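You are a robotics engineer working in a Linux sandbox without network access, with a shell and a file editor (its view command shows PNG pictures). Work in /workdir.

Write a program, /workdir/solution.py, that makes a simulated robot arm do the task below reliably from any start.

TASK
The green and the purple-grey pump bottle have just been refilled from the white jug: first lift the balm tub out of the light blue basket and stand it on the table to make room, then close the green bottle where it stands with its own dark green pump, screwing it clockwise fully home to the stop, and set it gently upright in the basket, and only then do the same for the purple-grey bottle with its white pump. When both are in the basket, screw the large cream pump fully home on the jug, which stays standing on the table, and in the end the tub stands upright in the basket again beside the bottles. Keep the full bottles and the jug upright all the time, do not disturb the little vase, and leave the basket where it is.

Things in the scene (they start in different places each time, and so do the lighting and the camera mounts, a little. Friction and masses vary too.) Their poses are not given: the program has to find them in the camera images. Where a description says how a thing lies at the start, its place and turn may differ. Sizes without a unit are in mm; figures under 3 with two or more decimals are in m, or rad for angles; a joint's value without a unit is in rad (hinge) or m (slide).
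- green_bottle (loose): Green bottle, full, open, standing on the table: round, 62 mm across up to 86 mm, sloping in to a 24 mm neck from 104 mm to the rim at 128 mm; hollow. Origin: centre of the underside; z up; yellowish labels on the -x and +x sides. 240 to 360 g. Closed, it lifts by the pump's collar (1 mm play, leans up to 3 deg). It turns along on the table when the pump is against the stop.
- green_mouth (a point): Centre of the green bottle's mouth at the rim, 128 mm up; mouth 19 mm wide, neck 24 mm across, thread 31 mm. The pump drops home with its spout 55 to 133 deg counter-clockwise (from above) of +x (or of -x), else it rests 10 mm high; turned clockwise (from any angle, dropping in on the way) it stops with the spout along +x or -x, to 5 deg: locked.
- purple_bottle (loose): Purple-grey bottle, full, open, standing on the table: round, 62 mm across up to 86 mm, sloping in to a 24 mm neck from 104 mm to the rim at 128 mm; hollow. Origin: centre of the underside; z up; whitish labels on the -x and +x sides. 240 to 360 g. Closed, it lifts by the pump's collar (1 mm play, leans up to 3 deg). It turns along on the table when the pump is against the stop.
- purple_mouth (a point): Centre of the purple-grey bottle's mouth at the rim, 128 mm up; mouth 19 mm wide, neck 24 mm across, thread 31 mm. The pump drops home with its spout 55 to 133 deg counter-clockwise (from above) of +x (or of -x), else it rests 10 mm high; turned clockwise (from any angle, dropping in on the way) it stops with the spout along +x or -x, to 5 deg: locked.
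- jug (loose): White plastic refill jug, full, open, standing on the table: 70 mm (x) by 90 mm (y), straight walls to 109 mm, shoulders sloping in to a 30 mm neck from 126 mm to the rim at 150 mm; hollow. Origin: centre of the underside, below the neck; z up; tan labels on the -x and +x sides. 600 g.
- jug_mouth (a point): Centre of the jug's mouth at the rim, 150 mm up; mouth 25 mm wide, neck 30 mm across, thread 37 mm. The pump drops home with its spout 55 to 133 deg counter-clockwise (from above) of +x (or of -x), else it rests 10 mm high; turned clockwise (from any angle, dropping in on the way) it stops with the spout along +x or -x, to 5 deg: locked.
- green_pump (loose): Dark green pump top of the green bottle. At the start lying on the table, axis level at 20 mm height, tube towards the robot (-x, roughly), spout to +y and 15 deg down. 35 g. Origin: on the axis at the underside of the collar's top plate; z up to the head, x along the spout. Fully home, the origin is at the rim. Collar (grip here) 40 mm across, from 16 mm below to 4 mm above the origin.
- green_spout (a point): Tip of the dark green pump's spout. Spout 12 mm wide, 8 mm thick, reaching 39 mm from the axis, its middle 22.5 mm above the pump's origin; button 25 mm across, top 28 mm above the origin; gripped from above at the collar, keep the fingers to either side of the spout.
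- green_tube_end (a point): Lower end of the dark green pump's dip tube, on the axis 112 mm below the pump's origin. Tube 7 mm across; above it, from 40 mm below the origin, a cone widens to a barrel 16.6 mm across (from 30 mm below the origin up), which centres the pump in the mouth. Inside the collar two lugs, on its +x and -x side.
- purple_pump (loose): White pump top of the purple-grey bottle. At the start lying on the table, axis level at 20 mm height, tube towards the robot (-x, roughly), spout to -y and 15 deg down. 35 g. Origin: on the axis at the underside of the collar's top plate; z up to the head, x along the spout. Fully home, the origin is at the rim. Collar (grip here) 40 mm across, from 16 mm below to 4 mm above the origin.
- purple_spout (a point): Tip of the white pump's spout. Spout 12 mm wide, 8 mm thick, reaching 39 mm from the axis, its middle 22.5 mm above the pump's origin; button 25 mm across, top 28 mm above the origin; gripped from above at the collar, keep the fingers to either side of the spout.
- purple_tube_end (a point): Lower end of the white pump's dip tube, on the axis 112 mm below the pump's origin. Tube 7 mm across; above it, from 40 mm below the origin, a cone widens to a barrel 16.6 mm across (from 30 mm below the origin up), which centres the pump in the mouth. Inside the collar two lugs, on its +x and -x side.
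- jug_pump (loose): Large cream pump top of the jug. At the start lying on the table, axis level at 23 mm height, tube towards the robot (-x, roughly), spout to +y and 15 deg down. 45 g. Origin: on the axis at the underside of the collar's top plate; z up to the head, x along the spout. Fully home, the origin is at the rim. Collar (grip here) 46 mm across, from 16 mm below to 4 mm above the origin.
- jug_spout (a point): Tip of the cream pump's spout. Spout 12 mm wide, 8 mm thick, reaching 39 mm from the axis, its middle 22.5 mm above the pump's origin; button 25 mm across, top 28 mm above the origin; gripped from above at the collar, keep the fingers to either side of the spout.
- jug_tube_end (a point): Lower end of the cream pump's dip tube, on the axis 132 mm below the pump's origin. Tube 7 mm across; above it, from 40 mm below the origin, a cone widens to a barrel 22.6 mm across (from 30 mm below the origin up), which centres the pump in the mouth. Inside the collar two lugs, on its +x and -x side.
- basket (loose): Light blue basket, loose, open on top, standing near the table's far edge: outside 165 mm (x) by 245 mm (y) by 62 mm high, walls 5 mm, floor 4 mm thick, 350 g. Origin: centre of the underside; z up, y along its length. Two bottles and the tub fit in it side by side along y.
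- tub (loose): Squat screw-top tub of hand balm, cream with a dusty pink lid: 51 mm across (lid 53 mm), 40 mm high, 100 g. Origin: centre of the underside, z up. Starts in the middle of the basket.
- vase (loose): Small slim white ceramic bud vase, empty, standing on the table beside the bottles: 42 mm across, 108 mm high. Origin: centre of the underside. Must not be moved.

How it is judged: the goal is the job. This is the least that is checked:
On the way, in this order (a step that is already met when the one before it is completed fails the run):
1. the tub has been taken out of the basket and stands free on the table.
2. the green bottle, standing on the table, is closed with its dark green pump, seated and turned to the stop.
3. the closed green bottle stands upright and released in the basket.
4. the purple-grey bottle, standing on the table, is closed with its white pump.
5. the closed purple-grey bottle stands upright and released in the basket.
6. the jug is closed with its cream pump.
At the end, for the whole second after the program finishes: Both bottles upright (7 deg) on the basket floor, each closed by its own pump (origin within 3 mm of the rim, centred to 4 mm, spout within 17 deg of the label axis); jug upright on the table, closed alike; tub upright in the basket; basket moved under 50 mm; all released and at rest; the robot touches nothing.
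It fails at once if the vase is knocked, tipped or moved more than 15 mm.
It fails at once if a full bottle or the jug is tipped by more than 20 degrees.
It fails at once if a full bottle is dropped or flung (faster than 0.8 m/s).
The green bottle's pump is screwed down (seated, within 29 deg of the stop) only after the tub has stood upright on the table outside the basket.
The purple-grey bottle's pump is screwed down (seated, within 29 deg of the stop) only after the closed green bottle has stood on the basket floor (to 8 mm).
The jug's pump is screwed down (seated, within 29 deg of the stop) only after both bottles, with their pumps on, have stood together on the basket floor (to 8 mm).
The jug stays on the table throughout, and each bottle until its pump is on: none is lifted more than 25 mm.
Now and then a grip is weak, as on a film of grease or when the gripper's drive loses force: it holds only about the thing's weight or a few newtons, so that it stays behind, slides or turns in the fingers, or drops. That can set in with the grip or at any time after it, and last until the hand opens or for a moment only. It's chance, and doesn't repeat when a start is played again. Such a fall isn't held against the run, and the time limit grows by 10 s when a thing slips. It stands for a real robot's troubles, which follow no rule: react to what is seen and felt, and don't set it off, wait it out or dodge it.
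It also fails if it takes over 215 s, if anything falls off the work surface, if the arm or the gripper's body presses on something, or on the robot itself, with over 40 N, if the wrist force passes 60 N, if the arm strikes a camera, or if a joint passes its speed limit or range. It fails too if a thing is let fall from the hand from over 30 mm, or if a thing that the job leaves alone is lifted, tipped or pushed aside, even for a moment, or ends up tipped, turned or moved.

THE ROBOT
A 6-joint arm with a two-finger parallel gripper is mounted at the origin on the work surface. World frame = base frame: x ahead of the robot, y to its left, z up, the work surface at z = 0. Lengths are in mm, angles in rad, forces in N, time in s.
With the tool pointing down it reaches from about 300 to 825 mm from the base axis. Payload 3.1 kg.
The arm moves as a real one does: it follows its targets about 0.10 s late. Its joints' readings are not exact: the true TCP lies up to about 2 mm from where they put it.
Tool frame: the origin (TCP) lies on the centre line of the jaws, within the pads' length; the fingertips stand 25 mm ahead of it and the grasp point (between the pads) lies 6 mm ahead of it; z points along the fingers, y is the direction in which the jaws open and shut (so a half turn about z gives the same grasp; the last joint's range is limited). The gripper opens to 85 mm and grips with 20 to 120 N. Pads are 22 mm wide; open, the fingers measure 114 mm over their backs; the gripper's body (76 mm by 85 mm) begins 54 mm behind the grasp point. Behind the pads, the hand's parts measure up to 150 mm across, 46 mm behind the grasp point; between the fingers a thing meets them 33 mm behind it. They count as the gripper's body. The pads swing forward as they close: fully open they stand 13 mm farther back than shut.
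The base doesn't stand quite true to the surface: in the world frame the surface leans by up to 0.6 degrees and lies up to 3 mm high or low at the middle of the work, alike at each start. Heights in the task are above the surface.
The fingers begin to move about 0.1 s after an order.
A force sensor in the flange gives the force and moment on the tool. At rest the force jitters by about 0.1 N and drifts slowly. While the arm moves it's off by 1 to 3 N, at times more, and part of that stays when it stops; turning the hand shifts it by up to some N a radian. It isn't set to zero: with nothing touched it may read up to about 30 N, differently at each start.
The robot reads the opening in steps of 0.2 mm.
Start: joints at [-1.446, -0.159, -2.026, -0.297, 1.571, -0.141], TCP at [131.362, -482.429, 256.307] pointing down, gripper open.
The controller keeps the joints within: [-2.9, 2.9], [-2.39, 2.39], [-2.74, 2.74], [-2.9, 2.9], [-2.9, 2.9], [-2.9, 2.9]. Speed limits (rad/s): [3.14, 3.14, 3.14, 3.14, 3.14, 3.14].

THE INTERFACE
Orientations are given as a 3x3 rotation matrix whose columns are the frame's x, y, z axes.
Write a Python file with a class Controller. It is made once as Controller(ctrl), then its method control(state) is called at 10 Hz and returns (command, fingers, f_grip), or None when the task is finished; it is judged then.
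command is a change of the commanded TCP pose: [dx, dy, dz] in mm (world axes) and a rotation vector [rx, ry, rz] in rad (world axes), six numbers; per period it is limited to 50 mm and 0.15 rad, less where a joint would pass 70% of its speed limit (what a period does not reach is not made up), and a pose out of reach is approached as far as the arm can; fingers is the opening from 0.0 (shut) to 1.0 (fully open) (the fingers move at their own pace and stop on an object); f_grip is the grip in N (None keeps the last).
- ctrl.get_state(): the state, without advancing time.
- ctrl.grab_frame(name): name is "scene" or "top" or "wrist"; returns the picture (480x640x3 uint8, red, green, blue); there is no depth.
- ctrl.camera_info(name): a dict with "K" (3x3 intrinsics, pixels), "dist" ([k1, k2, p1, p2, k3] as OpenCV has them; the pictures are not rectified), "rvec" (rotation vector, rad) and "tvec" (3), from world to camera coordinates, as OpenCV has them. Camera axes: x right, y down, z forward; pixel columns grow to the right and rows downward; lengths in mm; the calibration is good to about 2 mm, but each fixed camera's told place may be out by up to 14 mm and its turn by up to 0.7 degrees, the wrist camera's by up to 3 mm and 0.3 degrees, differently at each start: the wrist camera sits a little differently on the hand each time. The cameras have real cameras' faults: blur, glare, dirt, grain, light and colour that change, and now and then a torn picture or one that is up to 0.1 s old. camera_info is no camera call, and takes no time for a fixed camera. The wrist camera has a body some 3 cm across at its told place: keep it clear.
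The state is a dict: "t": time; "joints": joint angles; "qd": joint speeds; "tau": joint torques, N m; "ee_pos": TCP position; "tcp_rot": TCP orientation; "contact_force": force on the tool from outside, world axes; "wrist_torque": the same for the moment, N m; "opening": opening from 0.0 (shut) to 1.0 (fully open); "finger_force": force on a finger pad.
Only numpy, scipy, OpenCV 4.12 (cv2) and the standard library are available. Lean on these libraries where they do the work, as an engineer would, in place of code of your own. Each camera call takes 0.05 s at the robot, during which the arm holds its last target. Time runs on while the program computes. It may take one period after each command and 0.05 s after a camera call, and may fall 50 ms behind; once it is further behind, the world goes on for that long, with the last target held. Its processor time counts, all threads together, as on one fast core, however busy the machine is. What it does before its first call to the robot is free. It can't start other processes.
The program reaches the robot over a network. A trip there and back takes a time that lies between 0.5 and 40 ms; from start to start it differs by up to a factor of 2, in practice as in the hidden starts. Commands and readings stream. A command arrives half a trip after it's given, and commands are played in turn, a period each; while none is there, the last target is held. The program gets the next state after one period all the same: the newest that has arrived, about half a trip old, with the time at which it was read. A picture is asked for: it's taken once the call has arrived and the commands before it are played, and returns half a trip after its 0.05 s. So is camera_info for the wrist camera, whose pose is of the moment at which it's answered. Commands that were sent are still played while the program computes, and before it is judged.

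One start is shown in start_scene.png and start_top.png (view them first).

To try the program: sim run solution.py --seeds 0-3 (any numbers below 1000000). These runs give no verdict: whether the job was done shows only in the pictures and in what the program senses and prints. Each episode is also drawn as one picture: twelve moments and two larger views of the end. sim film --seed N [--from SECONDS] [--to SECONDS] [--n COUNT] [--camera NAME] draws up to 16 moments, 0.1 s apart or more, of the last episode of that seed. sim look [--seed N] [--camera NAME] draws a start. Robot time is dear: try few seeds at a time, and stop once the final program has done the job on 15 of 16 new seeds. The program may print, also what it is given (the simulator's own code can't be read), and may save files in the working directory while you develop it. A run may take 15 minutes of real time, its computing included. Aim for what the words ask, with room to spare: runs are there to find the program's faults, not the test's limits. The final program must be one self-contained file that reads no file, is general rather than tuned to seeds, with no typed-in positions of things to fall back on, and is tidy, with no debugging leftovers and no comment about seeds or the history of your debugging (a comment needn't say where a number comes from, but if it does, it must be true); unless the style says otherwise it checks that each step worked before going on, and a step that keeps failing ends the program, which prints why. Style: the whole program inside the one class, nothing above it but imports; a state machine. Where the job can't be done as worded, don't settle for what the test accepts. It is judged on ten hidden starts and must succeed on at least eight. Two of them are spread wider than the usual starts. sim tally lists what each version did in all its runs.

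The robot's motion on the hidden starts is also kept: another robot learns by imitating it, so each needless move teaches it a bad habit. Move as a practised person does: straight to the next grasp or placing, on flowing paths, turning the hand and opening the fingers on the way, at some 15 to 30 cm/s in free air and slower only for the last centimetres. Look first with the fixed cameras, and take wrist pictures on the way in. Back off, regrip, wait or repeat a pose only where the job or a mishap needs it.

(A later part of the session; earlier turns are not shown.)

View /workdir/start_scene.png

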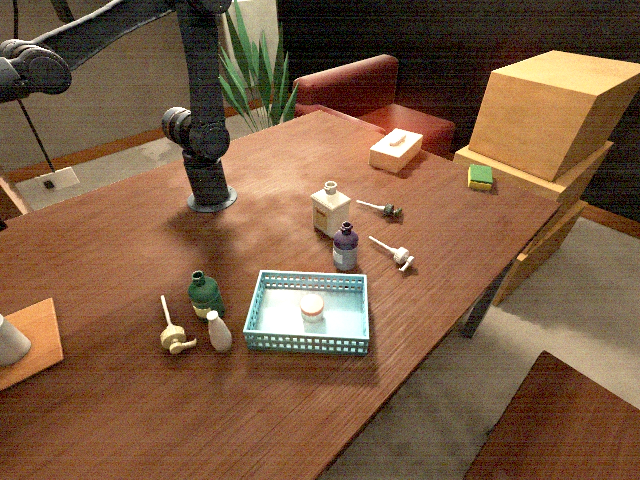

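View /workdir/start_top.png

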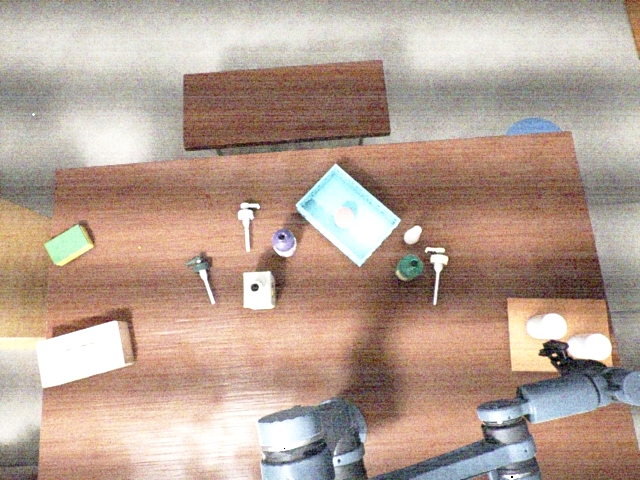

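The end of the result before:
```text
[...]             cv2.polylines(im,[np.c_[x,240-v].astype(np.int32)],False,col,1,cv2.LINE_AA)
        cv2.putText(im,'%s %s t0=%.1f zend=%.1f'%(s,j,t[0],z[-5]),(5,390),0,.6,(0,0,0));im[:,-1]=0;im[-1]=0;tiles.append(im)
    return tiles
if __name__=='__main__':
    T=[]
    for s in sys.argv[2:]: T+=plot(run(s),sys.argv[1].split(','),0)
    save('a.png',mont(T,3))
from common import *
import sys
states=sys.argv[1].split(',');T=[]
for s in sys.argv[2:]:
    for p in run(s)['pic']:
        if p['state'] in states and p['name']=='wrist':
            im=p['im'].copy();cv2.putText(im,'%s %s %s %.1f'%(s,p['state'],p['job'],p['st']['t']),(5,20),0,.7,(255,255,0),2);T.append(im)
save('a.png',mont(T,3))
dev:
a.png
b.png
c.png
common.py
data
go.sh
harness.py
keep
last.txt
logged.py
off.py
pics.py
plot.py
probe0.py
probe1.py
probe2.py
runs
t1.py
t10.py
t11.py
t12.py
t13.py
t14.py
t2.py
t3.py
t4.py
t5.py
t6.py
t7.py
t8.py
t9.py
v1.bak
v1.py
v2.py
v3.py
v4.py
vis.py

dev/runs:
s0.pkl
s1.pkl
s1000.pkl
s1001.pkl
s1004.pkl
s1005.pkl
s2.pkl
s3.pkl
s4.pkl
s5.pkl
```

```bash
cd /workdir; sed -n 294,560p solution.py
```

```bash
cd /workdir; sed -n 561,800p solution.py
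```

```bash
cd /workdir; sed -n 801,1042p solution.py
```

```text
        tub = self.things["tub"]
        yield from self._follow([(self._shifted(self.pose, self.UP * 130), self.FAST * 0.7)])
        self.way_out = []
        if (yield from self._look(tub, 10)):
            print(f"Done at {self.now['t']:.1f} s")
            return "done"
        self.jobs, self.lost = ["tub_in"], tub
        return self._retry("find", "cannot see the tub in the basket")

    # ------------------------------------------------------------------ moving, feeling and gripping

    def _force(self):
        return np.array(self.now["contact_force"])

    def _gap(self):
        return self.now["opening"] * self.STROKE

    def _slipped(self):
        return abs(self._gap() - self.held.gap) > 3.5

    def _weak(self):
        return self.now["finger_force"] < 0.25 * self.GRIP

    def _pushing(self, limit):
        """A guard that trips once something pushes the tool up."""
        rest = self._force()[2]
        return lambda: self._force()[2] - rest > limit

    def _follow(self, legs, guard=None):
        """Move through (pose, speed) legs with rounded corners; True if the guard stopped the move."""
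        for pose in self._trajectory(self.pose, legs):
            yield pose
            if guard and guard():
                return True
        return False

    def _travel(self, legs, guard=None):
        """Leave the present grasp, go to the first leg's pose along a free route, then follow the other legs."""
        way_out, self.way_out = self.way_out, []
        route = self._route(way_out[-1][0] if way_out else self.pose, legs[0][0])
        return (yield from self._follow(way_out + route + legs[1:], guard))

    def _reach(self, grasp, straight):
        """Go in to a grasp, the last stretch along the fingers; if something is met, back off and return True."""
        hover, rest = self.pose, self._force()
        legs = [(self._backed(grasp, straight), self.FAST), (self._backed(grasp, 14), self.NEAR), (grasp, self.SLOW)]
        if (yield from self._follow(legs, lambda: np.linalg.norm(self._force() - rest) > 9)):
            yield self._backed(self.pose, 12)
            yield from self._follow([(self._backed(grasp, straight), self.NEAR), (hover, self.NEAR)])
            return True
        return False

    def _settle(self):
        yield self.pose
        for _ in range(5):
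            yield self.pose
            if np.abs(self.now["qd"]).max() < 0.04:
                return

    def _grasp(self, thing, size):
        """Close the fingers; True if they press firmly at the thing's size, else they open again."""
        before, self.width = self.width, 0.0
        for k in range(15):
            gap = self._gap()
            if k < 2:
                self.unloaded = self._force()[2]
            yield self.pose
            if k > 1 and abs(self._gap() - gap) < 0.5 and gap < before - 2:
                break
        if abs(self._gap() - size) > 4 or self._weak():
            yield from self._release(before)
            return False
        self._hold(thing)
        self.way_out = [(self._shifted(self.pose, self.UP * 30), self.NEAR * 0.7)]
        return True

    def _hold(self, thing):
        rot, pos = self._frame(thing)
        tool = self._rotations([self.pose])[0]
        self.held = SimpleNamespace(thing=thing, rot=tool.T @ rot, pos=tool.T @ (pos - self.pose[:3]), gap=self._gap(), origin=self.pose)

    def _held_frame(self):
        tool = self.now["tcp_rot"]
        return tool @ self.held.rot, self.now["ee_pos"] + tool @ self.held.pos

    def _release(self, width):
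        """Take the pressure off, and open the fingers."""
        self.held, self.width = None, width
        eased = self.pose + np.r_[0, 0, np.clip(self.now["ee_pos"][2] - self.pose[2] - 1, 0, 6), 0, 0, 0]
        for _ in range(12):
            yield eased
            if self._gap() > min(width - 5, 70):
                break
        self.way_out = [(self._backed(self.pose, 40), self.NEAR)]

    def _deliver(self, goal, floor):
        """Carry the held thing over the goal, lower it until the floor is felt, and let go; returns the next state."""
        thing, forces = self.held.thing, []

        def over(pose):
            return np.linalg.norm(self.now["ee_pos"][:2] - pose[:2]) < 8

        def interrupted():
            forces.append(self._force()[2])
            touched = over(goal) and len(forces) > 8 and forces[-1] - np.median(forces[-8:]) > 4.5
            return touched or self._slipped() or (self._weak() and over(self.held.origin))

        felt = yield from self._travel([(self._shifted(goal, self.UP * 35), self.FAST), (self._shifted(goal, self.UP * 3), self.SLOW)], interrupted)
        if not felt:
            hanging = np.median(forces[-5:])
            felt = yield from self._follow([(self._shifted(goal, -self.UP * 4), self.CREEP)], lambda: self._force()[2] > hanging + 1.8)
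        height = self.now["ee_pos"][2] - goal[2]
        if not over(goal) or (self._slipped() and height > 10):
            return self._after_slip()
        if height > 26:
            self.way_out = [(self._shifted(self.pose, self.UP * 30), self.NEAR)]
            return self._retry("put_back", f"the {thing.name} met something {height:.0f} mm over its place")
        rot, pos = self._held_frame()
        self._place(thing, pos[:2], self._heading(rot), floor)
        sure = felt and not self._slipped()
        yield from self._release(self.held.gap + 16)
        if sure:
            return self._next_job()
        self.lost = thing
        return self._retry("find", f"the {thing.name} was not felt to touch down")

    def _place(self, thing, pos, yaw, floor):
        thing.floor = floor
        for moved in (t for t in self.things.values() if t is thing or t.on is thing):
            moved.pos, moved.yaw = pos, yaw

    def _feed(self, start, pump, lowest):
        """Lower the pump into the mouth, yielding to sideways forces; returns its height and whether it was stopped."""
        top = pump.tube + 12
        heights = (6, 7, 14, 19, 42, 62, top - 42, top - 18, top - 4, top)
        speeds = (20, 11, 11, 40, 50, 140, 140, 50, 50, 25)
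        rest, shift, stalled, waits = self._force(), np.zeros(3), 0, 0
        while waits < 2:
            height, push = top + shift[2], self._force() - rest
            stalled = stalled + 1 if push[2] > 3.5 else 0
            if self._slipped() or stalled >= (14 if 14 < height < 50 else 2) or (height <= 14 and push[2] > 3):
                return top + self.now["ee_pos"][2] - start[2], True
            aside = np.linalg.norm(push[:2])
            if 46 < height < top - 4:
                shift[:2] += 0.25 * np.clip(start[:2] - self.now["ee_pos"][:2], -2, 2)
            elif height < 46 and aside > 1.2:
                shift[:2] += push[:2] / aside * min(0.4 * (aside - 1.2), 0.8)
            speed = np.interp(height, heights, speeds) * np.clip(1.6 - push[2] / 2.5, -0.3, 1)
            shift[2] = max(shift[2] - speed * self.PERIOD, lowest - top)
            waits += top + shift[2] <= lowest + 1e-6
            yield self._shifted(start, shift)
        return lowest, False

    def _turn_home(self, vessel, left):
        """Turn the gripped pump under light pressure, pausing while it drops; True if it ends seated."""
        home = self._mouth(vessel)[2] + self.TOP_GRIP
        pose, rate, riding, pressed = self.pose.copy(), 0.0, 0.0, 0
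        seated = pose[2] < home + 2
        while left > 1e-3 and pose[5] < self.SPIN_LIMIT and riding < 2.2 and not (self._slipped() or self._weak()):
            press, height = self._force()[2] - self.unloaded, self.now["ee_pos"][2] - home
            pressed = pressed + 1 if press > 1.5 else 0
            seated = seated or height < 1.5 or (height < 6 and pressed > 2)
            if seated:
                wanted, sink = min(1.2, np.sqrt(5 * left) + 0.1), np.clip(0.08 * (2.5 - press), -0.5, 0.5)
            elif pressed and height >= 6:
                wanted, sink = 0.55, np.clip(0.1 * (2 - press), -0.5, 0.2)
                left, riding = max(left, self.DROP_HIGH + 0.25), riding + rate * self.PERIOD
            else:
                wanted, sink = 0.0, 0.0 if pressed else 1.1
            rate = min(wanted, rate + 0.4)
            step = min(rate * self.PERIOD, left)
            left -= step
            pose = pose + (0, 0, max(-sink, home - 2.5 - pose[2]), 0, 0, step)
            yield pose
        return seated

    # ------------------------------------------------------------------ kinematics

    @staticmethod
    def _turn(axis, angle):
        return Rotation.from_rotvec(np.multiply.outer(angle, np.asarray(axis, float))).as_matrix()

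    @staticmethod
    def _heading(rot):
        return np.arctan2(rot[1, 0], rot[0, 0])

    def _rotations(self, poses):
        poses = np.asarray(poses)
        wrist = Rotation.from_euler("YXZ", poses[:, 3:] * (1, 1, -1)).as_matrix() @ self.FLIP
        aside = (self.OFFSET + self.TOOL * wrist[:, 1, 2]) / np.hypot(poses[:, 0], poses[:, 1])
        return self._turn(self.UP, np.arctan2(poses[:, 1], poses[:, 0]) - np.arcsin(np.clip(aside, -1, 1))) @ wrist

    def _swing(self, centres):
        """The base joint's angle for given wrist centres."""
        aside = self.OFFSET / np.maximum(np.hypot(centres[:, 0], centres[:, 1]), self.OFFSET)
        return np.arctan2(centres[:, 1], centres[:, 0]) - np.arcsin(aside)

    def _poses(self, places, rots):
        rots = np.reshape(rots, (-1, 3, 3))
        places = np.broadcast_to(places, (len(rots), 3))
        wrist = self._turn(self.UP, -self._swing(places - self.TOOL * rots[:, :, 2])) @ rots @ self.FLIP
        return np.c_[places, Rotation.from_matrix(wrist).as_euler("YXZ") * (1, 1, -1)]

    def _arm(self, poses):
        """Tool rotations, joint angles, the fourth joint's place, and whether each pose is within reach."""
        rots = self._rotations(poses)
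        centres = poses[:, :3] - self.TOOL * rots[:, :, 2]
        swing, pitch = self._swing(centres), poses[:, 3]
        link = np.c_[np.cos(swing) * np.cos(pitch), np.sin(swing) * np.cos(pitch), -np.sin(pitch)]
        fourth = centres - self.WRIST * link
        out, up = fourth[:, 0] * np.cos(swing) + fourth[:, 1] * np.sin(swing), fourth[:, 2] - self.SHOULDER
        cosine = (out ** 2 + up ** 2 - self.UPPER_ARM ** 2 - self.FOREARM ** 2) / (2 * self.UPPER_ARM * self.FOREARM)
        bend = np.arccos(np.clip(cosine, -1, 1))
        lean = np.arctan2(out, up) - np.arctan2(self.FOREARM * np.sin(bend), self.UPPER_ARM + self.FOREARM * np.cos(bend))
        joints = np.c_[swing, lean, -bend, pitch + np.pi / 2 - lean - bend, poses[:, 4] + np.pi / 2, poses[:, 5]]
        fine = ((bend > 0.35) & (bend < 2.62) & (out > 70) & (np.abs(joints[:, 3]) < 2.3)
                & (np.abs(poses[:, 4]) < 1.25) & (np.abs(poses[:, 5]) <= self.SPIN_LIMIT + 0.04))
        return rots, joints, fourth, fine

    def _shifted(self, pose, shift):
        moved = self._poses(pose[:3] + shift, self._rotations([pose]))[0]
        moved[5] = np.clip(moved[5], -self.SPIN_LIMIT - 0.03, self.SPIN_LIMIT + 0.03)
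        return moved

    def _backed(self, pose, distance):
        return self._shifted(pose, -distance * self._rotations([pose])[0][:, 2])

    def _downward(self, headings):
        """Tool rotations that point straight down, with the camera's side towards the headings."""
        return self._turn(self.UP, headings) @ self.FLIP

    def _trajectory(self, start, legs):
        knots = np.vstack([start] + [pose for pose, _ in legs])
        share = np.linspace(0, len(legs), 8 * len(legs) + 1)
        path = np.column_stack([np.interp(share, np.arange(len(knots)), column) for column in knots.T])
        rots, joints, _, _ = self._arm(path)
        turns = Rotation.from_matrix(rots[1:] @ rots[:-1].transpose(0, 2, 1)).magnitude()
        spans = np.max([np.linalg.norm(np.diff(path[:, :3], axis=0), axis=1) / np.repeat([s for _, s in legs], 8),
                        turns / self.TURN_RATE, np.abs(np.diff(joints, axis=0)).max(1) / self.JOINT_RATE], axis=0)
        times = np.r_[0, np.cumsum(spans + 1e-6)]
        kernel = np.array([1, 2, 3, 2, 1]) / 9 if max(s for _, s in legs) > self.CREEP else np.ones(1)
        ticks = np.arange(2 - len(kernel), np.ceil(times[-1] / self.PERIOD) + len(kernel)) * self.PERIOD
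        return np.column_stack([np.convolve(np.interp(ticks, times, column), kernel, "valid") for column in path.T])

    # ------------------------------------------------------------------ clearance and routes

    def _blocks(self, thing):
        """A thing as upright prisms: (x, y, yaw, half length, half width, corner radius, top)."""
        if thing.on:
            top = thing.on.floor + thing.on.rim + thing.on.proud + 28
            shapes = [(0, 0, 0, 0, thing.collar, top - 24), (0, 0, 0, 0, 13, top), (20, 0, 14, 0, 7, top)]
        elif thing.kind == "pump":
            shapes = [(-6, 0, 10, thing.collar, 0, 2 * thing.collar), (18, 13 * thing.side, 10, 26, 0, thing.collar + 13),
                      (-thing.tube / 2, 0, thing.tube / 2 - 5, 0, 7, thing.collar + 6)]
        else:
            shapes = [shape[:5] + (shape[5] + thing.floor,) for shape in thing.shapes]
        (x, y), c, s = thing.pos, np.cos(thing.yaw), np.sin(thing.yaw)
        doubt = 5.0 * (thing.seen_from == np.inf and self.mount is not None and self.state != "survey")
        return [(x + c * u - s * v, y + s * u + c * v, thing.yaw, a, b, radius + doubt, top + self._table(x, y))
                for u, v, a, b, radius, top in shapes]

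    def _obstacles(self, ignore=()):
        ignore = list(ignore) + ([self.held.thing] if self.held else [])
        blocks = [(0, 0, 0, 0, 0, 55, 290)]  # the robot's own base
        for thing in self.things.values():
            if not any(thing is other or thing.on is other for other in ignore):
                blocks += self._blocks(thing)
```

```text
        return np.array(blocks, np.float32)

    @staticmethod
    def _distances(points, blocks):
        x, y, yaw, a, b, radius, top = blocks.T
        dx, dy, dz = (points[..., k, None].astype(np.float32) - at for k, at in enumerate((x, y, top)))
        u, v = np.abs(np.cos(yaw) * dx + np.sin(yaw) * dy) - a, np.abs(np.cos(yaw) * dy - np.sin(yaw) * dx) - b
        side = np.sqrt(np.maximum(u, 0) ** 2 + np.maximum(v, 0) ** 2) - radius
        return (np.sqrt(np.maximum(side, 0) ** 2 + np.maximum(dz, 0) ** 2) + np.minimum(np.maximum(side, dz), 0)).min(-1)

    @staticmethod
    def _fingertips(gap):
        """How far the fingertips stand ahead of the TCP; they swing back as they open."""
        return 25 - 57.15 * (0.9947 - np.sqrt(1 - (gap / 114.3 - 0.103) ** 2))

    def _hand(self, gap):
        """The hand as balls (x, y, z, radius) in the tool frame; the first twelve are the fingers' ends."""
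        tip, half = self._fingertips(gap), gap / 2
        back, knuckle, hinge = np.array([(half + 7, tip - 25), (half + 25.7, tip - 51), (57 + 0.065 * gap, -64 - 0.25 * gap)])
        chain = [(half + 3, tip - 6), (half + 5, tip - 15), back, (back + knuckle) / 2, *np.linspace(knuckle, hinge, 4)]
        balls = [(x, s * y, z, 7.5) for y, z in chain for x in (-6, 6) for s in (-1, 1)]
        balls += [(x, s * (half + 4), tip - 48, 10) for x in (-10, 10) for s in (-1, 1)]
        balls += [(x, y, -68, 23) for x in (-16, 16) for y in (-20, 20)]
        balls += [(0, 0, z, 44) for z in (-98, -130, -165)] + [(0, 0, -208, 50), (0, 0, -250, 45), (69, -11, -118, 24)]
        return np.array(balls, float)

    def _clearance(self, poses, gap, blocks, load=None):
        """The least distance of the arm, the hand and its load to the blocks; very low if out of reach."""
        poses = np.reshape(poses, (-1, 6))
        rots, _, fourth, fine = self._arm(poses)
        balls = self._hand(gap)
        own = len(balls)
        if load:
            balls = np.vstack([balls, np.c_[load.thing.balls[:, :3] @ load.rot.T + load.pos, load.thing.balls[:, 3]]])
        points = poses[:, None, :3] + balls[:, :3] @ rots.transpose(0, 2, 1)
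        centres = poses[:, :3] - self.TOOL * rots[:, :, 2]
        points = np.concatenate([points, (centres + fourth)[:, None] / 2, fourth[:, None]], axis=1)
        radii = np.r_[balls[:, 3], 45, 58]
        over_table = points[..., 2] - self._table(points[..., 0], points[..., 1]) - radii
        over_table[:, :12] = np.inf
        over_table[:, own:-2] += 12
        return np.where(fine, np.minimum(self._distances(points, blocks) - radii, over_table + 4).min(1), -1000.0)

    def _route(self, start, goal):
        """The shortest legs to the goal that keep clear: up, across and down, each only as far as needed."""
        gap = self.held.gap if self.held else max(self.width, self._gap())
        blocks = self._obstacles()
        levels = (0, 100, 140, 180, 220, 260, 300, 340)
        rises = [sorted({max(level - end[2], 0) for level in levels}) for end in (start, goal)]
        across = np.linalg.norm(goal[:2] - start[:2])
        options = sorted(product(*rises), key=lambda r: r[0] + r[1] + np.hypot(across, goal[2] + r[1] - start[2] - r[0]))
        ends = self._clearance([start, goal], gap, blocks, self.held)
        best = (-np.inf,)
        for first, second in options:
            way = [(start + np.r_[0, 0, first, 0, 0, 0], self.FAST), (goal + np.r_[0, 0, second, 0, 0, 0], self.FAST), (goal, self.FAST)]
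            path = self._trajectory(start, way)
            path = np.vstack([path, (path[1:] + path[:-1]) / 2])
            wanted = np.min([np.full(len(path), 22.0)] + [room - 3 + 0.1 * np.linalg.norm(path[:, :2] - end[:2], axis=1)
                                                          for end, room in zip((start, goal), ends)], axis=0)
            spare = (self._clearance(path, gap, blocks, self.held) - wanted).min()
            if spare > best[0] + 0.5:
                best = spare, way
            if spare >= 0:
                break
        return best[1]

    def _best(self, poses, room, enough, extra=0.0):
        """The pose with enough room that takes the least turning of the wrist."""
        turning = np.linalg.norm(poses[:, 3:] - self.pose[3:], axis=1)
        return poses[np.argmin(turning + 0.25 * np.maximum(enough - room, 0) + extra)]

    # ------------------------------------------------------------------ choosing grasps and places

    def _table(self, x, y):
        return self.TABLE[0] + self.TABLE[1] * x + self.TABLE[2] * y

    def _mouth(self, vessel):
        return self._frame(vessel)[1] + self.UP * vessel.rim

    def _viewpoint(self, vessel, pump):
        """The pose nearest the way to the mouth, pump upright, from which the camera sees the vessel past the pump."""
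        over = self._pump_over(vessel, pump.heading, pump.tube + 30)[0]
        tool = self._rotations([over])[0]
        carried = [corners @ self.held.rot.T + self.held.pos for corners, _ in pump.parts]
        view = self._behind(self._wrist_camera(np.zeros(3), np.eye(3)), self._hand_solids(self.held.gap) + carried)
        shifts = (self._grid(self.FLAT, 240, 20) + np.multiply.outer((0, 40), self.UP)[:, None]).reshape(-1, 3)
        top = self._lathe((vessel.rim, 28), (80, 38 if vessel.kind == "bottle" else 55))[::4] + self._frame(vessel)[1]
        hidden = ~self._visible(view, (top - over[:3] - shifts[:, None]) @ tool)
        cost = (np.linalg.norm(over[:3] + shifts - self.pose[:3], axis=1) + 1.6 * np.linalg.norm(shifts, axis=1)
                + 200 * hidden[:, :8].sum(1) + 25 * hidden[:, 8:].sum(1))
        best = np.argsort(cost)[:150]
        poses = self._poses(over[:3] + shifts[best], np.broadcast_to(tool, (len(best), 3, 3)))
        room = self._clearance(poses, self.held.gap, self._obstacles(), self.held)
        return poses[np.argmin(cost[best] + 30 * np.maximum(22 - room, 0))]

    def _tub_options(self, spot, floor):
        tub = self.things["tub"]
        place = np.r_[spot, self._table(*spot) + floor + 41]
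        poses = self._poses(place, self._downward(np.radians(np.arange(0, 360, 10))))
        return poses, self._clearance(poses, 72.0, self._obstacles([tub]))

    def _tub_grasp(self, spot, floor):
        return self._best(*self._tub_options(spot, floor), 14)

    def _parking_spot(self):
        """A free spot for the tub near the basket, out of the hand's way to the pumps."""
        tub, basket = self.things["tub"], self.things["basket"]
        spots = np.array(list(product(np.arange(340, basket.pos[0] + 20, 15), np.arange(-380, 381, 15))))
        whole = (*basket.pos, basket.yaw, 82.5, 122.5, 0, 62)
        room = self._distances(np.c_[spots, np.zeros(len(spots))], np.vstack([self._obstacles(), whole]))
        for pump in (self.things[name + "_pump"] for name in ("green", "purple", "jug")):
            behind = pump.pos + 45 * np.array([np.cos(pump.yaw), np.sin(pump.yaw)])
            room = np.minimum(room, np.linalg.norm(spots - behind, axis=1) - 60)
        cost = (3 * np.linalg.norm(spots - basket.pos, axis=1) / 2 + np.linalg.norm(spots - self.things["green_pump"].pos, axis=1) / 2
                + 40 * np.maximum(72 - room, 0))
        ranked = spots[np.argsort(cost)[:40]]
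        return next((spot for spot in ranked if (self._tub_options(spot, 0.0)[1] > 22).sum() >= 10), ranked[0])

    def _plan_berths(self):
        """Stagger the bottles at one end of the basket, and leave the roomier end to the tub."""
        basket = self.things["basket"]
        axes = self._turn(self.UP, basket.yaw)[:2, :2]
        green, purple, tub = (self.things[name] for name in ("green", "purple", "tub"))
        others = self._obstacles([green, purple, tub, basket])
        best = (np.inf,)
        for flip in product((-1, 1), repeat=2):
            berths = basket.pos + np.array([(-31, -72), (31, -21), (-10, 73)]) * flip @ axes.T
            bottles = [(x, y, 0, 0, 0, 40, 160) for x, y in berths[:2]]
            poses = self._tub_options(berths[2], 4.0)[0]
            room = self._clearance(poses, 68.0, np.vstack([others, bottles, self._blocks(basket)]).astype(np.float32))
            cost = 30 * max(14 - np.sort(room)[-2], 0) + sum(np.linalg.norm(b - t.pos) for b, t in zip(berths, (green, purple, tub)))
            for count, name in ((1, "purple_pump"), (2, "jug_pump")):
                pump = self.things[name]
                cost += 40 * self._pump_grasps(pump, np.vstack([self._obstacles([pump]), bottles[:count]]).astype(np.float32))[2].min()
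            best = min(best, (cost, berths), key=lambda option: option[0])
        green.berth, purple.berth, tub.berth = best[1]

    def _bottle_goal(self, bottle):
        """Where the hand sets a bottle down, with the spout clear of the other berths."""
        if bottle.berth is None:
            self._plan_berths()
        rots = self._downward(np.radians(np.arange(0, 360, 10)))
        poses = self._poses(np.r_[bottle.berth, self._table(*bottle.berth) + 4] - rots @ self.held.pos, rots)
        spouts = bottle.berth + 39 * (rots @ self.held.rot)[:, :2, 0]
        room = self._clearance(poses, 58.0, self._obstacles())
        for other in (self.things[name] for name in ("green", "purple", "tub") if name != bottle.name):
            room = np.minimum(room, np.linalg.norm(spouts - other.berth, axis=1) - (60 if other.kind == "tub" else 42))
        return self._best(poses, room, 16)

    def _pump_grasps(self, pump, blocks):
        """Side grips on a lying pump's collar, the hand leaning over its head (tilt) and to one side (roll).

        Returns the poses, the room on the way in to each, and how awkward each is.
        """
        tilts, rolls, flips = np.radians(list(product((44, 36, 28, 20, 12, 4), (0, -6, 6, -11, 11), (0,) if np.cos(pump.yaw) > 0 else (0, 180)))).T
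        rot, pos = self._frame(pump)
        tools = self._turn(self.UP, pump.yaw) @ self._turn((1, 0, 0), rolls) @ self._turn((0, 1, 0), tilts) @ self._downward(flips)
        depth = pump.collar - 4.0 - (pump.collar + 10) * np.abs(np.sin(rolls))
        beyond = np.minimum((depth - 11 * np.sin(tilts)) / np.cos(tilts), 13.0)
        places = pos - 6 * rot[:, 2] - (self._fingertips(2 * pump.collar) - beyond)[:, None] * tools[:, :, 2]
        way_in = np.vstack([self._poses(places - back * tools[:, :, 2], tools) for back in (0, 15, 30, 50, 75, 105)])
        room = self._clearance(way_in, 2 * pump.collar + self.SLACK, blocks).reshape(6, -1).min(0)
        awkward = 7 * np.abs(tilts - np.radians(36)) + 12 * np.abs(rolls) + 0.5 * np.maximum(11 - room, 0) + 2 * np.maximum(4 - room, 0)
        return way_in[:len(tilts)], room, awkward + 10 * (beyond < 5.5) + 3 * flips

    def _pump_over(self, vessel, headings, height, load=None):
        """Poses that hold the pump upright, its origin at a height over the mouth, its spout at the headings."""
        load = load or self.held
        tools = self._turn(self.UP, np.atleast_1d(headings)) @ load.rot.T
        return self._poses(self._mouth(vessel) + self.UP * height - tools @ load.pos, tools)

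    def _angles_to_stop(self, vessel, heading):
        """The spout's angle to the stop for each direction of the labels, and the votes for it."""
        if vessel.kind == "jug":
            return (heading - np.array([vessel.yaw])) % np.pi, np.zeros(1)
        return (heading - self.YAWS) % np.pi, vessel.votes

    def _drops_home(self, vessel, heading):
        angles, votes = self._angles_to_stop(vessel, heading)
        return np.any(np.abs(angles[votes > votes.max() - 0.5] - self.DROP_AIM) < np.radians(42))

    def _turn_left(self, vessel, pump):
        """The most that the pump may still have to be turned, given how it sits and what is known of the labels."""
        if pump.locked:
            return 0.0
        angles, votes = self._angles_to_stop(vessel, pump.yaw)
        if vessel.proud:
            angles = np.where(angles < self.DROP_LOW + 0.2, angles + np.pi, angles)
        else:
            angles = np.where(angles > np.radians(155), angles - np.pi, angles)
            votes = votes - 100 * ((angles > self.DROP_HIGH + 0.1) | (not pump.turned) * (angles < self.DROP_LOW - 0.1))
        return max(angles[votes > votes.max() - 0.7].max(), 0.0)

    def _top_grasp(self, vessel, pump):
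        """A grip from above with the spout between the fingers, which leaves the wrist room for the turn."""
        skews = np.radians([0, -12, 12, -22, 22] * 2)
        rots = self._downward(pump.yaw + skews + np.repeat([0, np.pi], 5))
        poses = self._poses(self._mouth(vessel) + self.UP * (vessel.proud + self.TOP_GRIP), rots)
        room = self._clearance(poses, 2 * pump.collar + 24, self._obstacles([vessel]))
        short = np.maximum(poses[:, 5] + self._turn_left(vessel, pump) + 0.3 - self.SPIN_LIMIT, 0)
        return self._best(poses, room, 10, 2 * np.abs(skews) + 6 * short + 2 * (short > 0))

    def _plan_insertion(self, vessel, pump, load, coming, haste):
        """The (cost, heading, room) for setting the held pump in, best where it drops home with little turning."""
        headings = np.radians(np.arange(0, 360, 6))
        angles, votes = self._angles_to_stop(vessel, headings[:, None])
        off = np.degrees(np.abs(angles - self.DROP_AIM))
        off += 6 * (vessel.kind == "jug") * np.sign(off - 39)
        # Resting high costs a longer turn; the edges of the opening, where the pump may catch, cost more.
        seating = np.average(np.interp(off, (0, 14, 24, 36, 44, 54), (0, 0.3, 1.5, 5, 5, 3)), axis=1, weights=np.exp(3 * (votes - votes.max())))
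        low, high = (self._pump_over(vessel, headings, height, load) for height in (0, pump.tube + 30))
        room = np.where(self._arm(high)[3], self._clearance(low, self.STROKE, self._obstacles([pump, vessel])), -1000)
        way = high[:, :2] - coming[:2]
        onward = (self._rotations(high)[:, :2, 2] * way).sum(1) / (np.linalg.norm(way, axis=1) + 20)
        turning = haste * np.linalg.norm(high[:, 3:] - coming[3:], axis=1) + 0.7 * np.linalg.norm(low[:, 3:5], axis=1)
        cost = seating + turning - 0.7 * onward + 0.3 * np.maximum(18 - room, 0)
        k = cost.argmin()
        self.dbg3 = seating[k]
        return cost[k], headings[k], room[k]

    def _plan_pump(self, vessel, pump, near=None):
        """Choose the grip on the lying pump together with the heading at which it will be set in."""
        rot, pos = self._frame(pump)
        grasps, rooms, awkward = self._pump_grasps(pump, self._obstacles([pump]))
        if near is not None:
            awkward += 6 * np.linalg.norm(grasps[:, 3:] - near[3:], axis=1)
        for refused in pump.refused:
            awkward += 12 * np.exp(-np.linalg.norm(grasps[:, 3:] - refused[3:], axis=1) / 0.15)
        best = None
        for g in np.argsort(awkward)[:10]:
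            if best and awkward[g] + 1.5 > best.cost:
                break
            tool = self._rotations([grasps[g]])[0]
            load = SimpleNamespace(rot=tool.T @ rot, pos=tool.T @ (pos - grasps[g][:3]))
            cost, heading, room = self._plan_insertion(vessel, pump, load, grasps[g], 0.7)
            if best is None or awkward[g] + cost < best.cost:
                best = SimpleNamespace(cost=awkward[g] + cost, grasp=grasps[g], heading=heading, room=min(rooms[g], room), g=g, high=self.dbg3)
        return best

    # ------------------------------------------------------------------ models of the things
```

```text

    @staticmethod
    def _lathe(*profile):
        a = np.linspace(0, 2 * np.pi, 32, endpoint=False)
        return np.vstack([np.c_[r * np.cos(a), r * np.sin(a), np.full(len(a), z)] for z, r in profile])

    @staticmethod
    def _box(xs, ys, zs):
        return np.array(list(product(xs, ys, zs)), float)

    def _catalogue(self):
        """Each thing: convex parts and flat marks for the cameras, prisms and balls for keeping clear."""
        lathe, box, things = self._lathe, self._box, {}

        def add(name, kind, parts, marks=(), **more):
            things[name] = SimpleNamespace(name=name, kind=kind, parts=parts, marks=marks, pos=None, yaw=0.0, floor=0.0,
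                                           on=None, berth=None, proud=0.0, seen_from=np.inf, **more)

        def can(radius, levels):
            foot = [((radius - 7) * np.cos(a), (radius - 7) * np.sin(a), 7, 8) for a in np.arange(10) * np.pi / 5]
            return np.array(foot + [(0, 0, z, radius) for z in levels])

        add("basket", "basket", [(box((-82.5, 82.5), (-122.5, 122.5), (0, 62)), "cyan")],
            shapes=[(s * 80, 0, 0, 120, 2.5, 62) for s in (-1, 1)] + [(0, s * 120, 80, 0, 2.5, 62) for s in (-1, 1)])
        add("tub", "tub", [], [(lathe((40, 26)), "pink"), (lathe((40, 26)), "any")], shapes=[(0, 0, 0, 0, 26.5, 40)], balls=can(26.5, [27]))
        for name, body, contrast in (("green", "green", (0.14, 0.4)), ("purple", "grey", (0.07, 0.15))):
            add(name, "bottle", [(lathe((1, 30), (4, 31), (70, 31)), body), (lathe((70, 31), (86, 31), (96, 24), (104, 12)), name),
                                 (lathe((104, 12), (128, 12)), name)], [(lathe((128, 9.5)), "dark")], rim=128.0, contrast=contrast, votes=np.zeros(len(self.YAWS)),
                shapes=[(0, 0, 0, 0, 31, 97), (0, 0, 0, 0, 16, 128)], balls=np.vstack([can(31, [31, 55, 78]), [(32, 0, 150, 9)]]))
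        add("jug", "jug", [(np.vstack([box((-34, 34), (-44, 44), (0,)), box((-35, 35), (-45, 45), (109,)), lathe((126, 15))]), "any"),
                           (lathe((126, 15), (150, 15)), "any")], [(lathe((150, 12.5)), "dark")], rim=150.0,
            shapes=[(0, 0, 33, 43, 2, 114), (0, 0, 0, 0, 30, 124), (0, 0, 0, 0, 19, 150)])
        for name, ink, collar, barrel, tube, side in (("green", "moss", 20.0, 8.3, 112.0, 1), ("jug", "white", 23.0, 11.3, 132.0, 1),
                                                      ("purple", "white", 20.0, 8.3, 112.0, -1)):
            add(name + "_pump", "pump",
                [(lathe((-tube, 3.5), (-40, 3.5)), "white"), (lathe((-40, 3.5), (-30, barrel), (-16, barrel)), "white"),
                 (lathe((-16, collar), (4, collar)), ink), (lathe((4, 5), (19, 5)), None),
                 (lathe((18, 12.2), (27.5, 12.2)), ink), (np.vstack([box((0, 38.5), (-5.7, 5.7), (20.5, 24.5)), box((0, 37), (-4, 4), (18.5, 26.5))]), ink)],
                collar=collar, tube=tube, side=side, heading=0.0, misses=0, refused=[], settled=False, turned=False, locked=False,
                balls=np.array([(0, 0, z, 6) for z in np.linspace(4 - tube, -35, 5)] + [(0, 0, -6, collar), (32, 0, 22, 9)]))
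        add("vase", "vase", [(lathe((0, 14), (15, 20), (32, 21), (55, 18), (96, 9)), "white"), (lathe((96, 9), (108, 10)), "white")],
            shapes=[(0, 0, 0, 0, 24, 75), (0, 0, 0, 0, 17, 112)])
        things["tub"].floor = 4.0
        return things

    def _frame(self, thing, pos=None, yaw=None):
        """A thing's rotation and origin, where it is believed to be or at a trial place."""
        x, y = thing.pos if pos is None else pos
        rot, z = self._turn(self.UP, thing.yaw if yaw is None else yaw), self._table(x, y) + thing.floor
        if thing.on:
            z += thing.on.floor + thing.on.rim + thing.on.proud
        elif thing.kind == "pump":
            rot = rot @ self._turn((0, 1, 0), np.pi / 2) @ self._turn(self.UP, thing.side * np.radians(75))
            z += thing.collar
        return rot, np.array([x, y, z])

    # ------------------------------------------------------------------ pictures and outline matching

    def _picture(self, name, count):
        """A rectified picture in log colours; the median of three rids it of grain and tears."""
        frames = [self.ctrl.grab_frame(name) for _ in range(count)]
        if count == 3:
            a, b, c = frames
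            frames = [np.maximum(np.minimum(a, b), np.minimum(np.maximum(a, b), c))]
        image = cv2.remap(frames[0], *self.lenses[name], cv2.INTER_LINEAR, borderMode=cv2.BORDER_REPLICATE)
        return cv2.LUT(image, np.log(np.arange(256, dtype=np.float32) + 40))

    def _camera(self, name):
        info = self.ctrl.camera_info(name)
        matrix, rot = np.asarray(info["K"], float), Rotation.from_rotvec(np.ravel(info["rvec"])).as_matrix()
        self.lenses[name] = cv2.initUndistortRectifyMap(matrix, np.asarray(info["dist"], float), None, matrix, (640, 480), cv2.CV_16SC2)
        return SimpleNamespace(lens=matrix @ rot, eye=-rot.T @ np.ravel(info["tvec"]), edges={}, hidden=self.NOTHING)

    def _wrist_camera(self, place, rot):
        return SimpleNamespace(lens=self.mount.lens @ rot.T, eye=place + rot @ self.mount.eye, edges={}, hidden=self.NOTHING)

    def _wrist_view(self, frames=1):
        """A wrist picture with its camera, and the hand marked as hiding part of it."""
        picture = self._picture("wrist", frames)
        state = self.ctrl.get_state()
        view = self._wrist_camera(state["ee_pos"], state["tcp_rot"])
        view.picture = picture
        hand = self._hand_solids(state["opening"] * self.STROKE)
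        return self._behind(view, [corners @ state["tcp_rot"].T + state["ee_pos"] for corners in hand])

    def _hand_solids(self, gap):
        """The palm and the fingers as the wrist camera sees them, in the tool frame."""
        half, tip = gap / 2, self._fingertips(gap) - 2
        solids = [self._box((-40, 8), (-45, 45), (-60, -48))]
        for s in (-1, 1):
            solids += [self._box((-12, 12), (s * (half - 1), s * (half + 12)), (tip - 38, tip)),
                       self._box((-14, 19), (s * (0.8 * half - 3), s * 76), (-60, tip - 44))]
        return solids

    def _behind(self, view, solids):
        """The same view with convex solids marked as hiding what is behind them."""
        hidden = view.hidden.copy()
        for corners in solids:
            cv2.fillConvexPoly(hidden, cv2.convexHull(self._pixels(view, corners).astype(np.int32)), 1)
        return SimpleNamespace(**{**vars(view), "hidden": hidden})

    def _visible(self, view, points):
        pixels = self._pixels(view, points)
        u, v = np.moveaxis(np.clip(pixels, 0, (639, 479)).astype(int), -1, 0)
        return np.all((pixels > 1) & (pixels < (638, 478)), axis=-1) & (view.hidden[v, u] == 0)

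    def _solids(self, thing):
        rot, pos = self._frame(thing)
        return [corners @ rot.T + pos for corners, _ in list(thing.parts) + list(thing.marks)]

    @staticmethod
    def _pixels(view, points):
        rays = (points - view.eye) @ view.lens.T
        return rays[..., :2] / np.maximum(rays[..., 2:], 1.0)

    def _edges(self, view, ink, blur):
        """The ink's gradient, scaled to nearly unit length wherever it stands out from its surroundings.

        The ink "any" takes edges of every colour and either sign, with their directions doubled.
        """
        if (ink, blur) not in view.edges:
            weights = np.float32(self.INKS[ink]).reshape(-1, 3)
            tone = cv2.GaussianBlur(cv2.transform(view.picture, weights), (0, 0), blur)
            gx, gy = cv2.Sobel(tone, -1, 1, 0, scale=0.125), cv2.Sobel(tone, -1, 0, 1, scale=0.125)
            if ink == "any":
                xx, yy, xy = (cv2.transform(a * b, np.ones((1, 3))) for a, b in ((gx, gx), (gy, gy), (gx, gy)))
                gx, gy, size = xx - yy, 2 * xy, cv2.sqrt(xx + yy)
            else:
                size = cv2.magnitude(gx, gy)
            size = cv2.magnitude(size, 1.5 * cv2.blur(size, (41, 41)) + 0.012 / blur) ** (2 if ink == "any" else 1)
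            view.edges[ink, blur] = cv2.merge([gx / size, gy / size])
        return view.edges[ink, blur]

    def _outline(self, view, thing, rot, pos, count):
        """Points on a thing's silhouette and marks, as (ink, world points, inward image directions)."""
        hulls = []
        for solid, group in ((True, thing.parts), (False, thing.marks)):
            for corners, ink in group:
                world = corners @ rot.T + pos
                pixels = self._pixels(view, world)
                order = cv2.convexHull(pixels.astype(np.float32), returnPoints=False)[:, 0]
                order = np.append(order, order[0])
                along = np.diff(pixels[order], axis=0)
                length = np.hypot(*along.T) + 1e-9
                hulls.append(SimpleNamespace(solid=solid, ink=ink, world=world[order], pixels=pixels[order[:-1]],
                                             inward=along[:, ::-1] * (-1, 1) / length[:, None], run=np.append(0, np.cumsum(length))))
        spacing = sum(hull.run[-1] for hull in hulls if hull.ink) / count
        groups = {}
        for hull in (hull for hull in hulls if hull.ink):
            step = min(spacing if hull.solid or not thing.parts else spacing / 2, hull.run[-1])
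            at = np.arange(step / 2, hull.run[-1], step)
            edge = np.searchsorted(hull.run, at) - 1
            share = ((at - hull.run[edge]) / np.diff(hull.run)[edge])[:, None]
            points = hull.world[edge] * (1 - share) + hull.world[edge + 1] * share
            outside = self._pixels(view, points) - 0.7 * hull.inward[edge]
            keep = self._visible(view, points)
            for other in hulls:
                if hull.solid and other.solid and other is not hull:
                    keep &= (outside @ other.inward.T - (other.pixels * other.inward).sum(1)).min(1) < 0
            x, y = hull.inward[edge].T
            if keep.any():
                directions = np.c_[x * x - y * y, 2 * x * y] if hull.ink == "any" else np.c_[x, y]
                groups.setdefault(hull.ink, []).append(np.c_[points, directions][keep])
        return [(ink, *np.hsplit(np.vstack(rows), [3])) for ink, rows in groups.items()]

    def _match(self, view, outline, shifts, blur):
        """How well the picture's edges agree with the outline (1 is perfect), for each shift of it."""
        moved = (shifts @ view.lens.T).astype(np.float32)
        total = np.zeros(len(shifts))
        for ink, points, inward in outline:
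            rays = ((points - view.eye) @ view.lens.T).astype(np.float32)
            u, v, w = (rays[:, k, None] + moved[:, k] for k in range(3))
            slope = cv2.remap(self._edges(view, ink, blur), u / w, v / w, cv2.INTER_LINEAR)
            along = inward.T.astype(np.float32) @ slope.reshape(len(points), -1)
            total = total + along[0, ::2] + along[1, 1::2]
        return total / max(sum(len(points) for _, points, _ in outline), 24)

    @staticmethod
    def _grid(plane, reach, step):
        ticks = np.arange(-round(reach / step), round(reach / step) + 1) * step
        return (ticks[:, None, None] * plane[0] + ticks[None, :, None] * plane[1]).reshape(-1, 3)

    def _search(self, view, thing, rot, pos, plane, reach, step, turns, blur):
        """The best (score, shift, turn) of a thing that slides and turns a little in a plane."""
        shifts = self._grid(plane, reach, step)
        outline = self._outline(view, thing, rot, pos, 110)
        best = (-np.inf,)
        for angle, turn in zip(turns, self._turn(np.cross(*plane), np.asarray(turns, float))):
            scores = self._match(view, [(ink, (points - pos) @ turn.T + pos, inward) for ink, points, inward in outline], shifts, blur)
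            best = max(best, (float(scores.max()), shifts[scores.argmax()], angle), key=lambda fit: fit[0])
        return best

    # ------------------------------------------------------------------ finding things

    def _calibrate_wrist(self):
        """Correct the wrist camera's told place by where it sees the edges of the open pads."""
        told, state = self._camera("wrist"), self.ctrl.get_state()
        tool = state["tcp_rot"]
        view = SimpleNamespace(lens=told.lens @ tool, eye=tool.T @ (told.eye - state["ee_pos"]), edges={}, hidden=self.NOTHING,
                               picture=self._picture("wrist", 3))
        outline = []
        for side, (a, b, count) in product((-1, 1), (((8, 42.5, 10), (-7, 42.5, 10), 12), ((-11.2, 42.5, 6), (-11.2, 42.5, -9), 12),
                                                     ((10.4, 44, 8), (10.4, 48, 8), 6))):
            points = np.linspace(a, b, count) * (1, side, 1)
            first, last, inside = self._pixels(view, np.array([points[0], points[-1], (0, 45 * side, 0)]))
            across = (last - first)[::-1] * (-1, 1) / np.linalg.norm(last - first)
            outline.append(("dark", points, np.tile(across * np.sign(across @ (inside - first)), (count, 1))))
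        shift = np.zeros(3)
        for reach, blur in ((4.2, 2.0), (1.2, 1.0)):
            shifts = shift + np.array(list(product(np.linspace(-reach, reach, 13), repeat=3)))
            scores = self._match(view, outline, shifts, blur)
            shift = shifts[scores.argmax()]
        self.mount = SimpleNamespace(lens=view.lens, eye=view.eye - shift * (scores.max() > 0.45))

    def _sweep(self, view, thing, xs, ys, yaws, blur):
        """A thing's match at every yaw and place of a grid on the table."""
        scores = np.empty((len(yaws), len(xs), len(ys)), np.float32)
        for strip in np.array_split(np.arange(len(ys)), int(np.ceil(np.ptp(ys) / 370))):
            centre = np.array([xs.mean(), ys[strip].mean()])
            shifts = np.stack(np.meshgrid(xs - centre[0], ys[strip] - centre[1], [0.0], indexing="ij"), -1).reshape(-1, 3)
            for k, yaw in enumerate(yaws):
                outline = self._outline(view, thing, *self._frame(thing, centre, yaw), 48)
                scores[k][:, strip] = self._match(view, outline, shifts, blur).reshape(len(xs), -1)
        return scores

    def _candidates(self, views, thing, xs, ys, yaws, count, slack):
        """The best places for a thing, on which the two fixed cameras agree to within the slack."""
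        cell = xs[1] - xs[0]
        maps = [self._sweep(view, thing, xs, ys, yaws, 1.7) for view in views]
        kernel = np.ones((2 * round(slack / cell) + 1,) * 2, np.uint8)
        total = np.max([own + [cv2.dilate(layer, kernel) for layer in other] for own, other in (maps, maps[::-1])], axis=0)
        turns = np.linspace(-0.8, 0.8, 7) * (yaws[1] - yaws[0]) if len(yaws) > 1 else [0.0]
        found = []
        for _ in range(count):
            k, i, j = np.unravel_index(total.argmax(), total.shape)
            total[:, np.hypot(xs[:, None] - xs[i], ys - ys[j]) < 45] = -1
            place = np.array([xs[i], ys[j]])
            fits = [self._search(view, thing, *self._frame(thing, place, yaws[k]), self.FLAT, slack + cell, 2.0, turns, 1.0) for view in views]
            weights = np.array([max(fit[0], 0.01) ** 4 for fit in fits]) * (4, 1)
            shift, turn = (np.average([fit[n] for fit in fits], axis=0, weights=weights) for n in (1, 2))
            found.append(SimpleNamespace(score=fits[0][0] + fits[1][0], pos=place + shift[:2], yaw=yaws[k] + turn,
                                         errors=[shift - fit[1] for fit in fits]))
```

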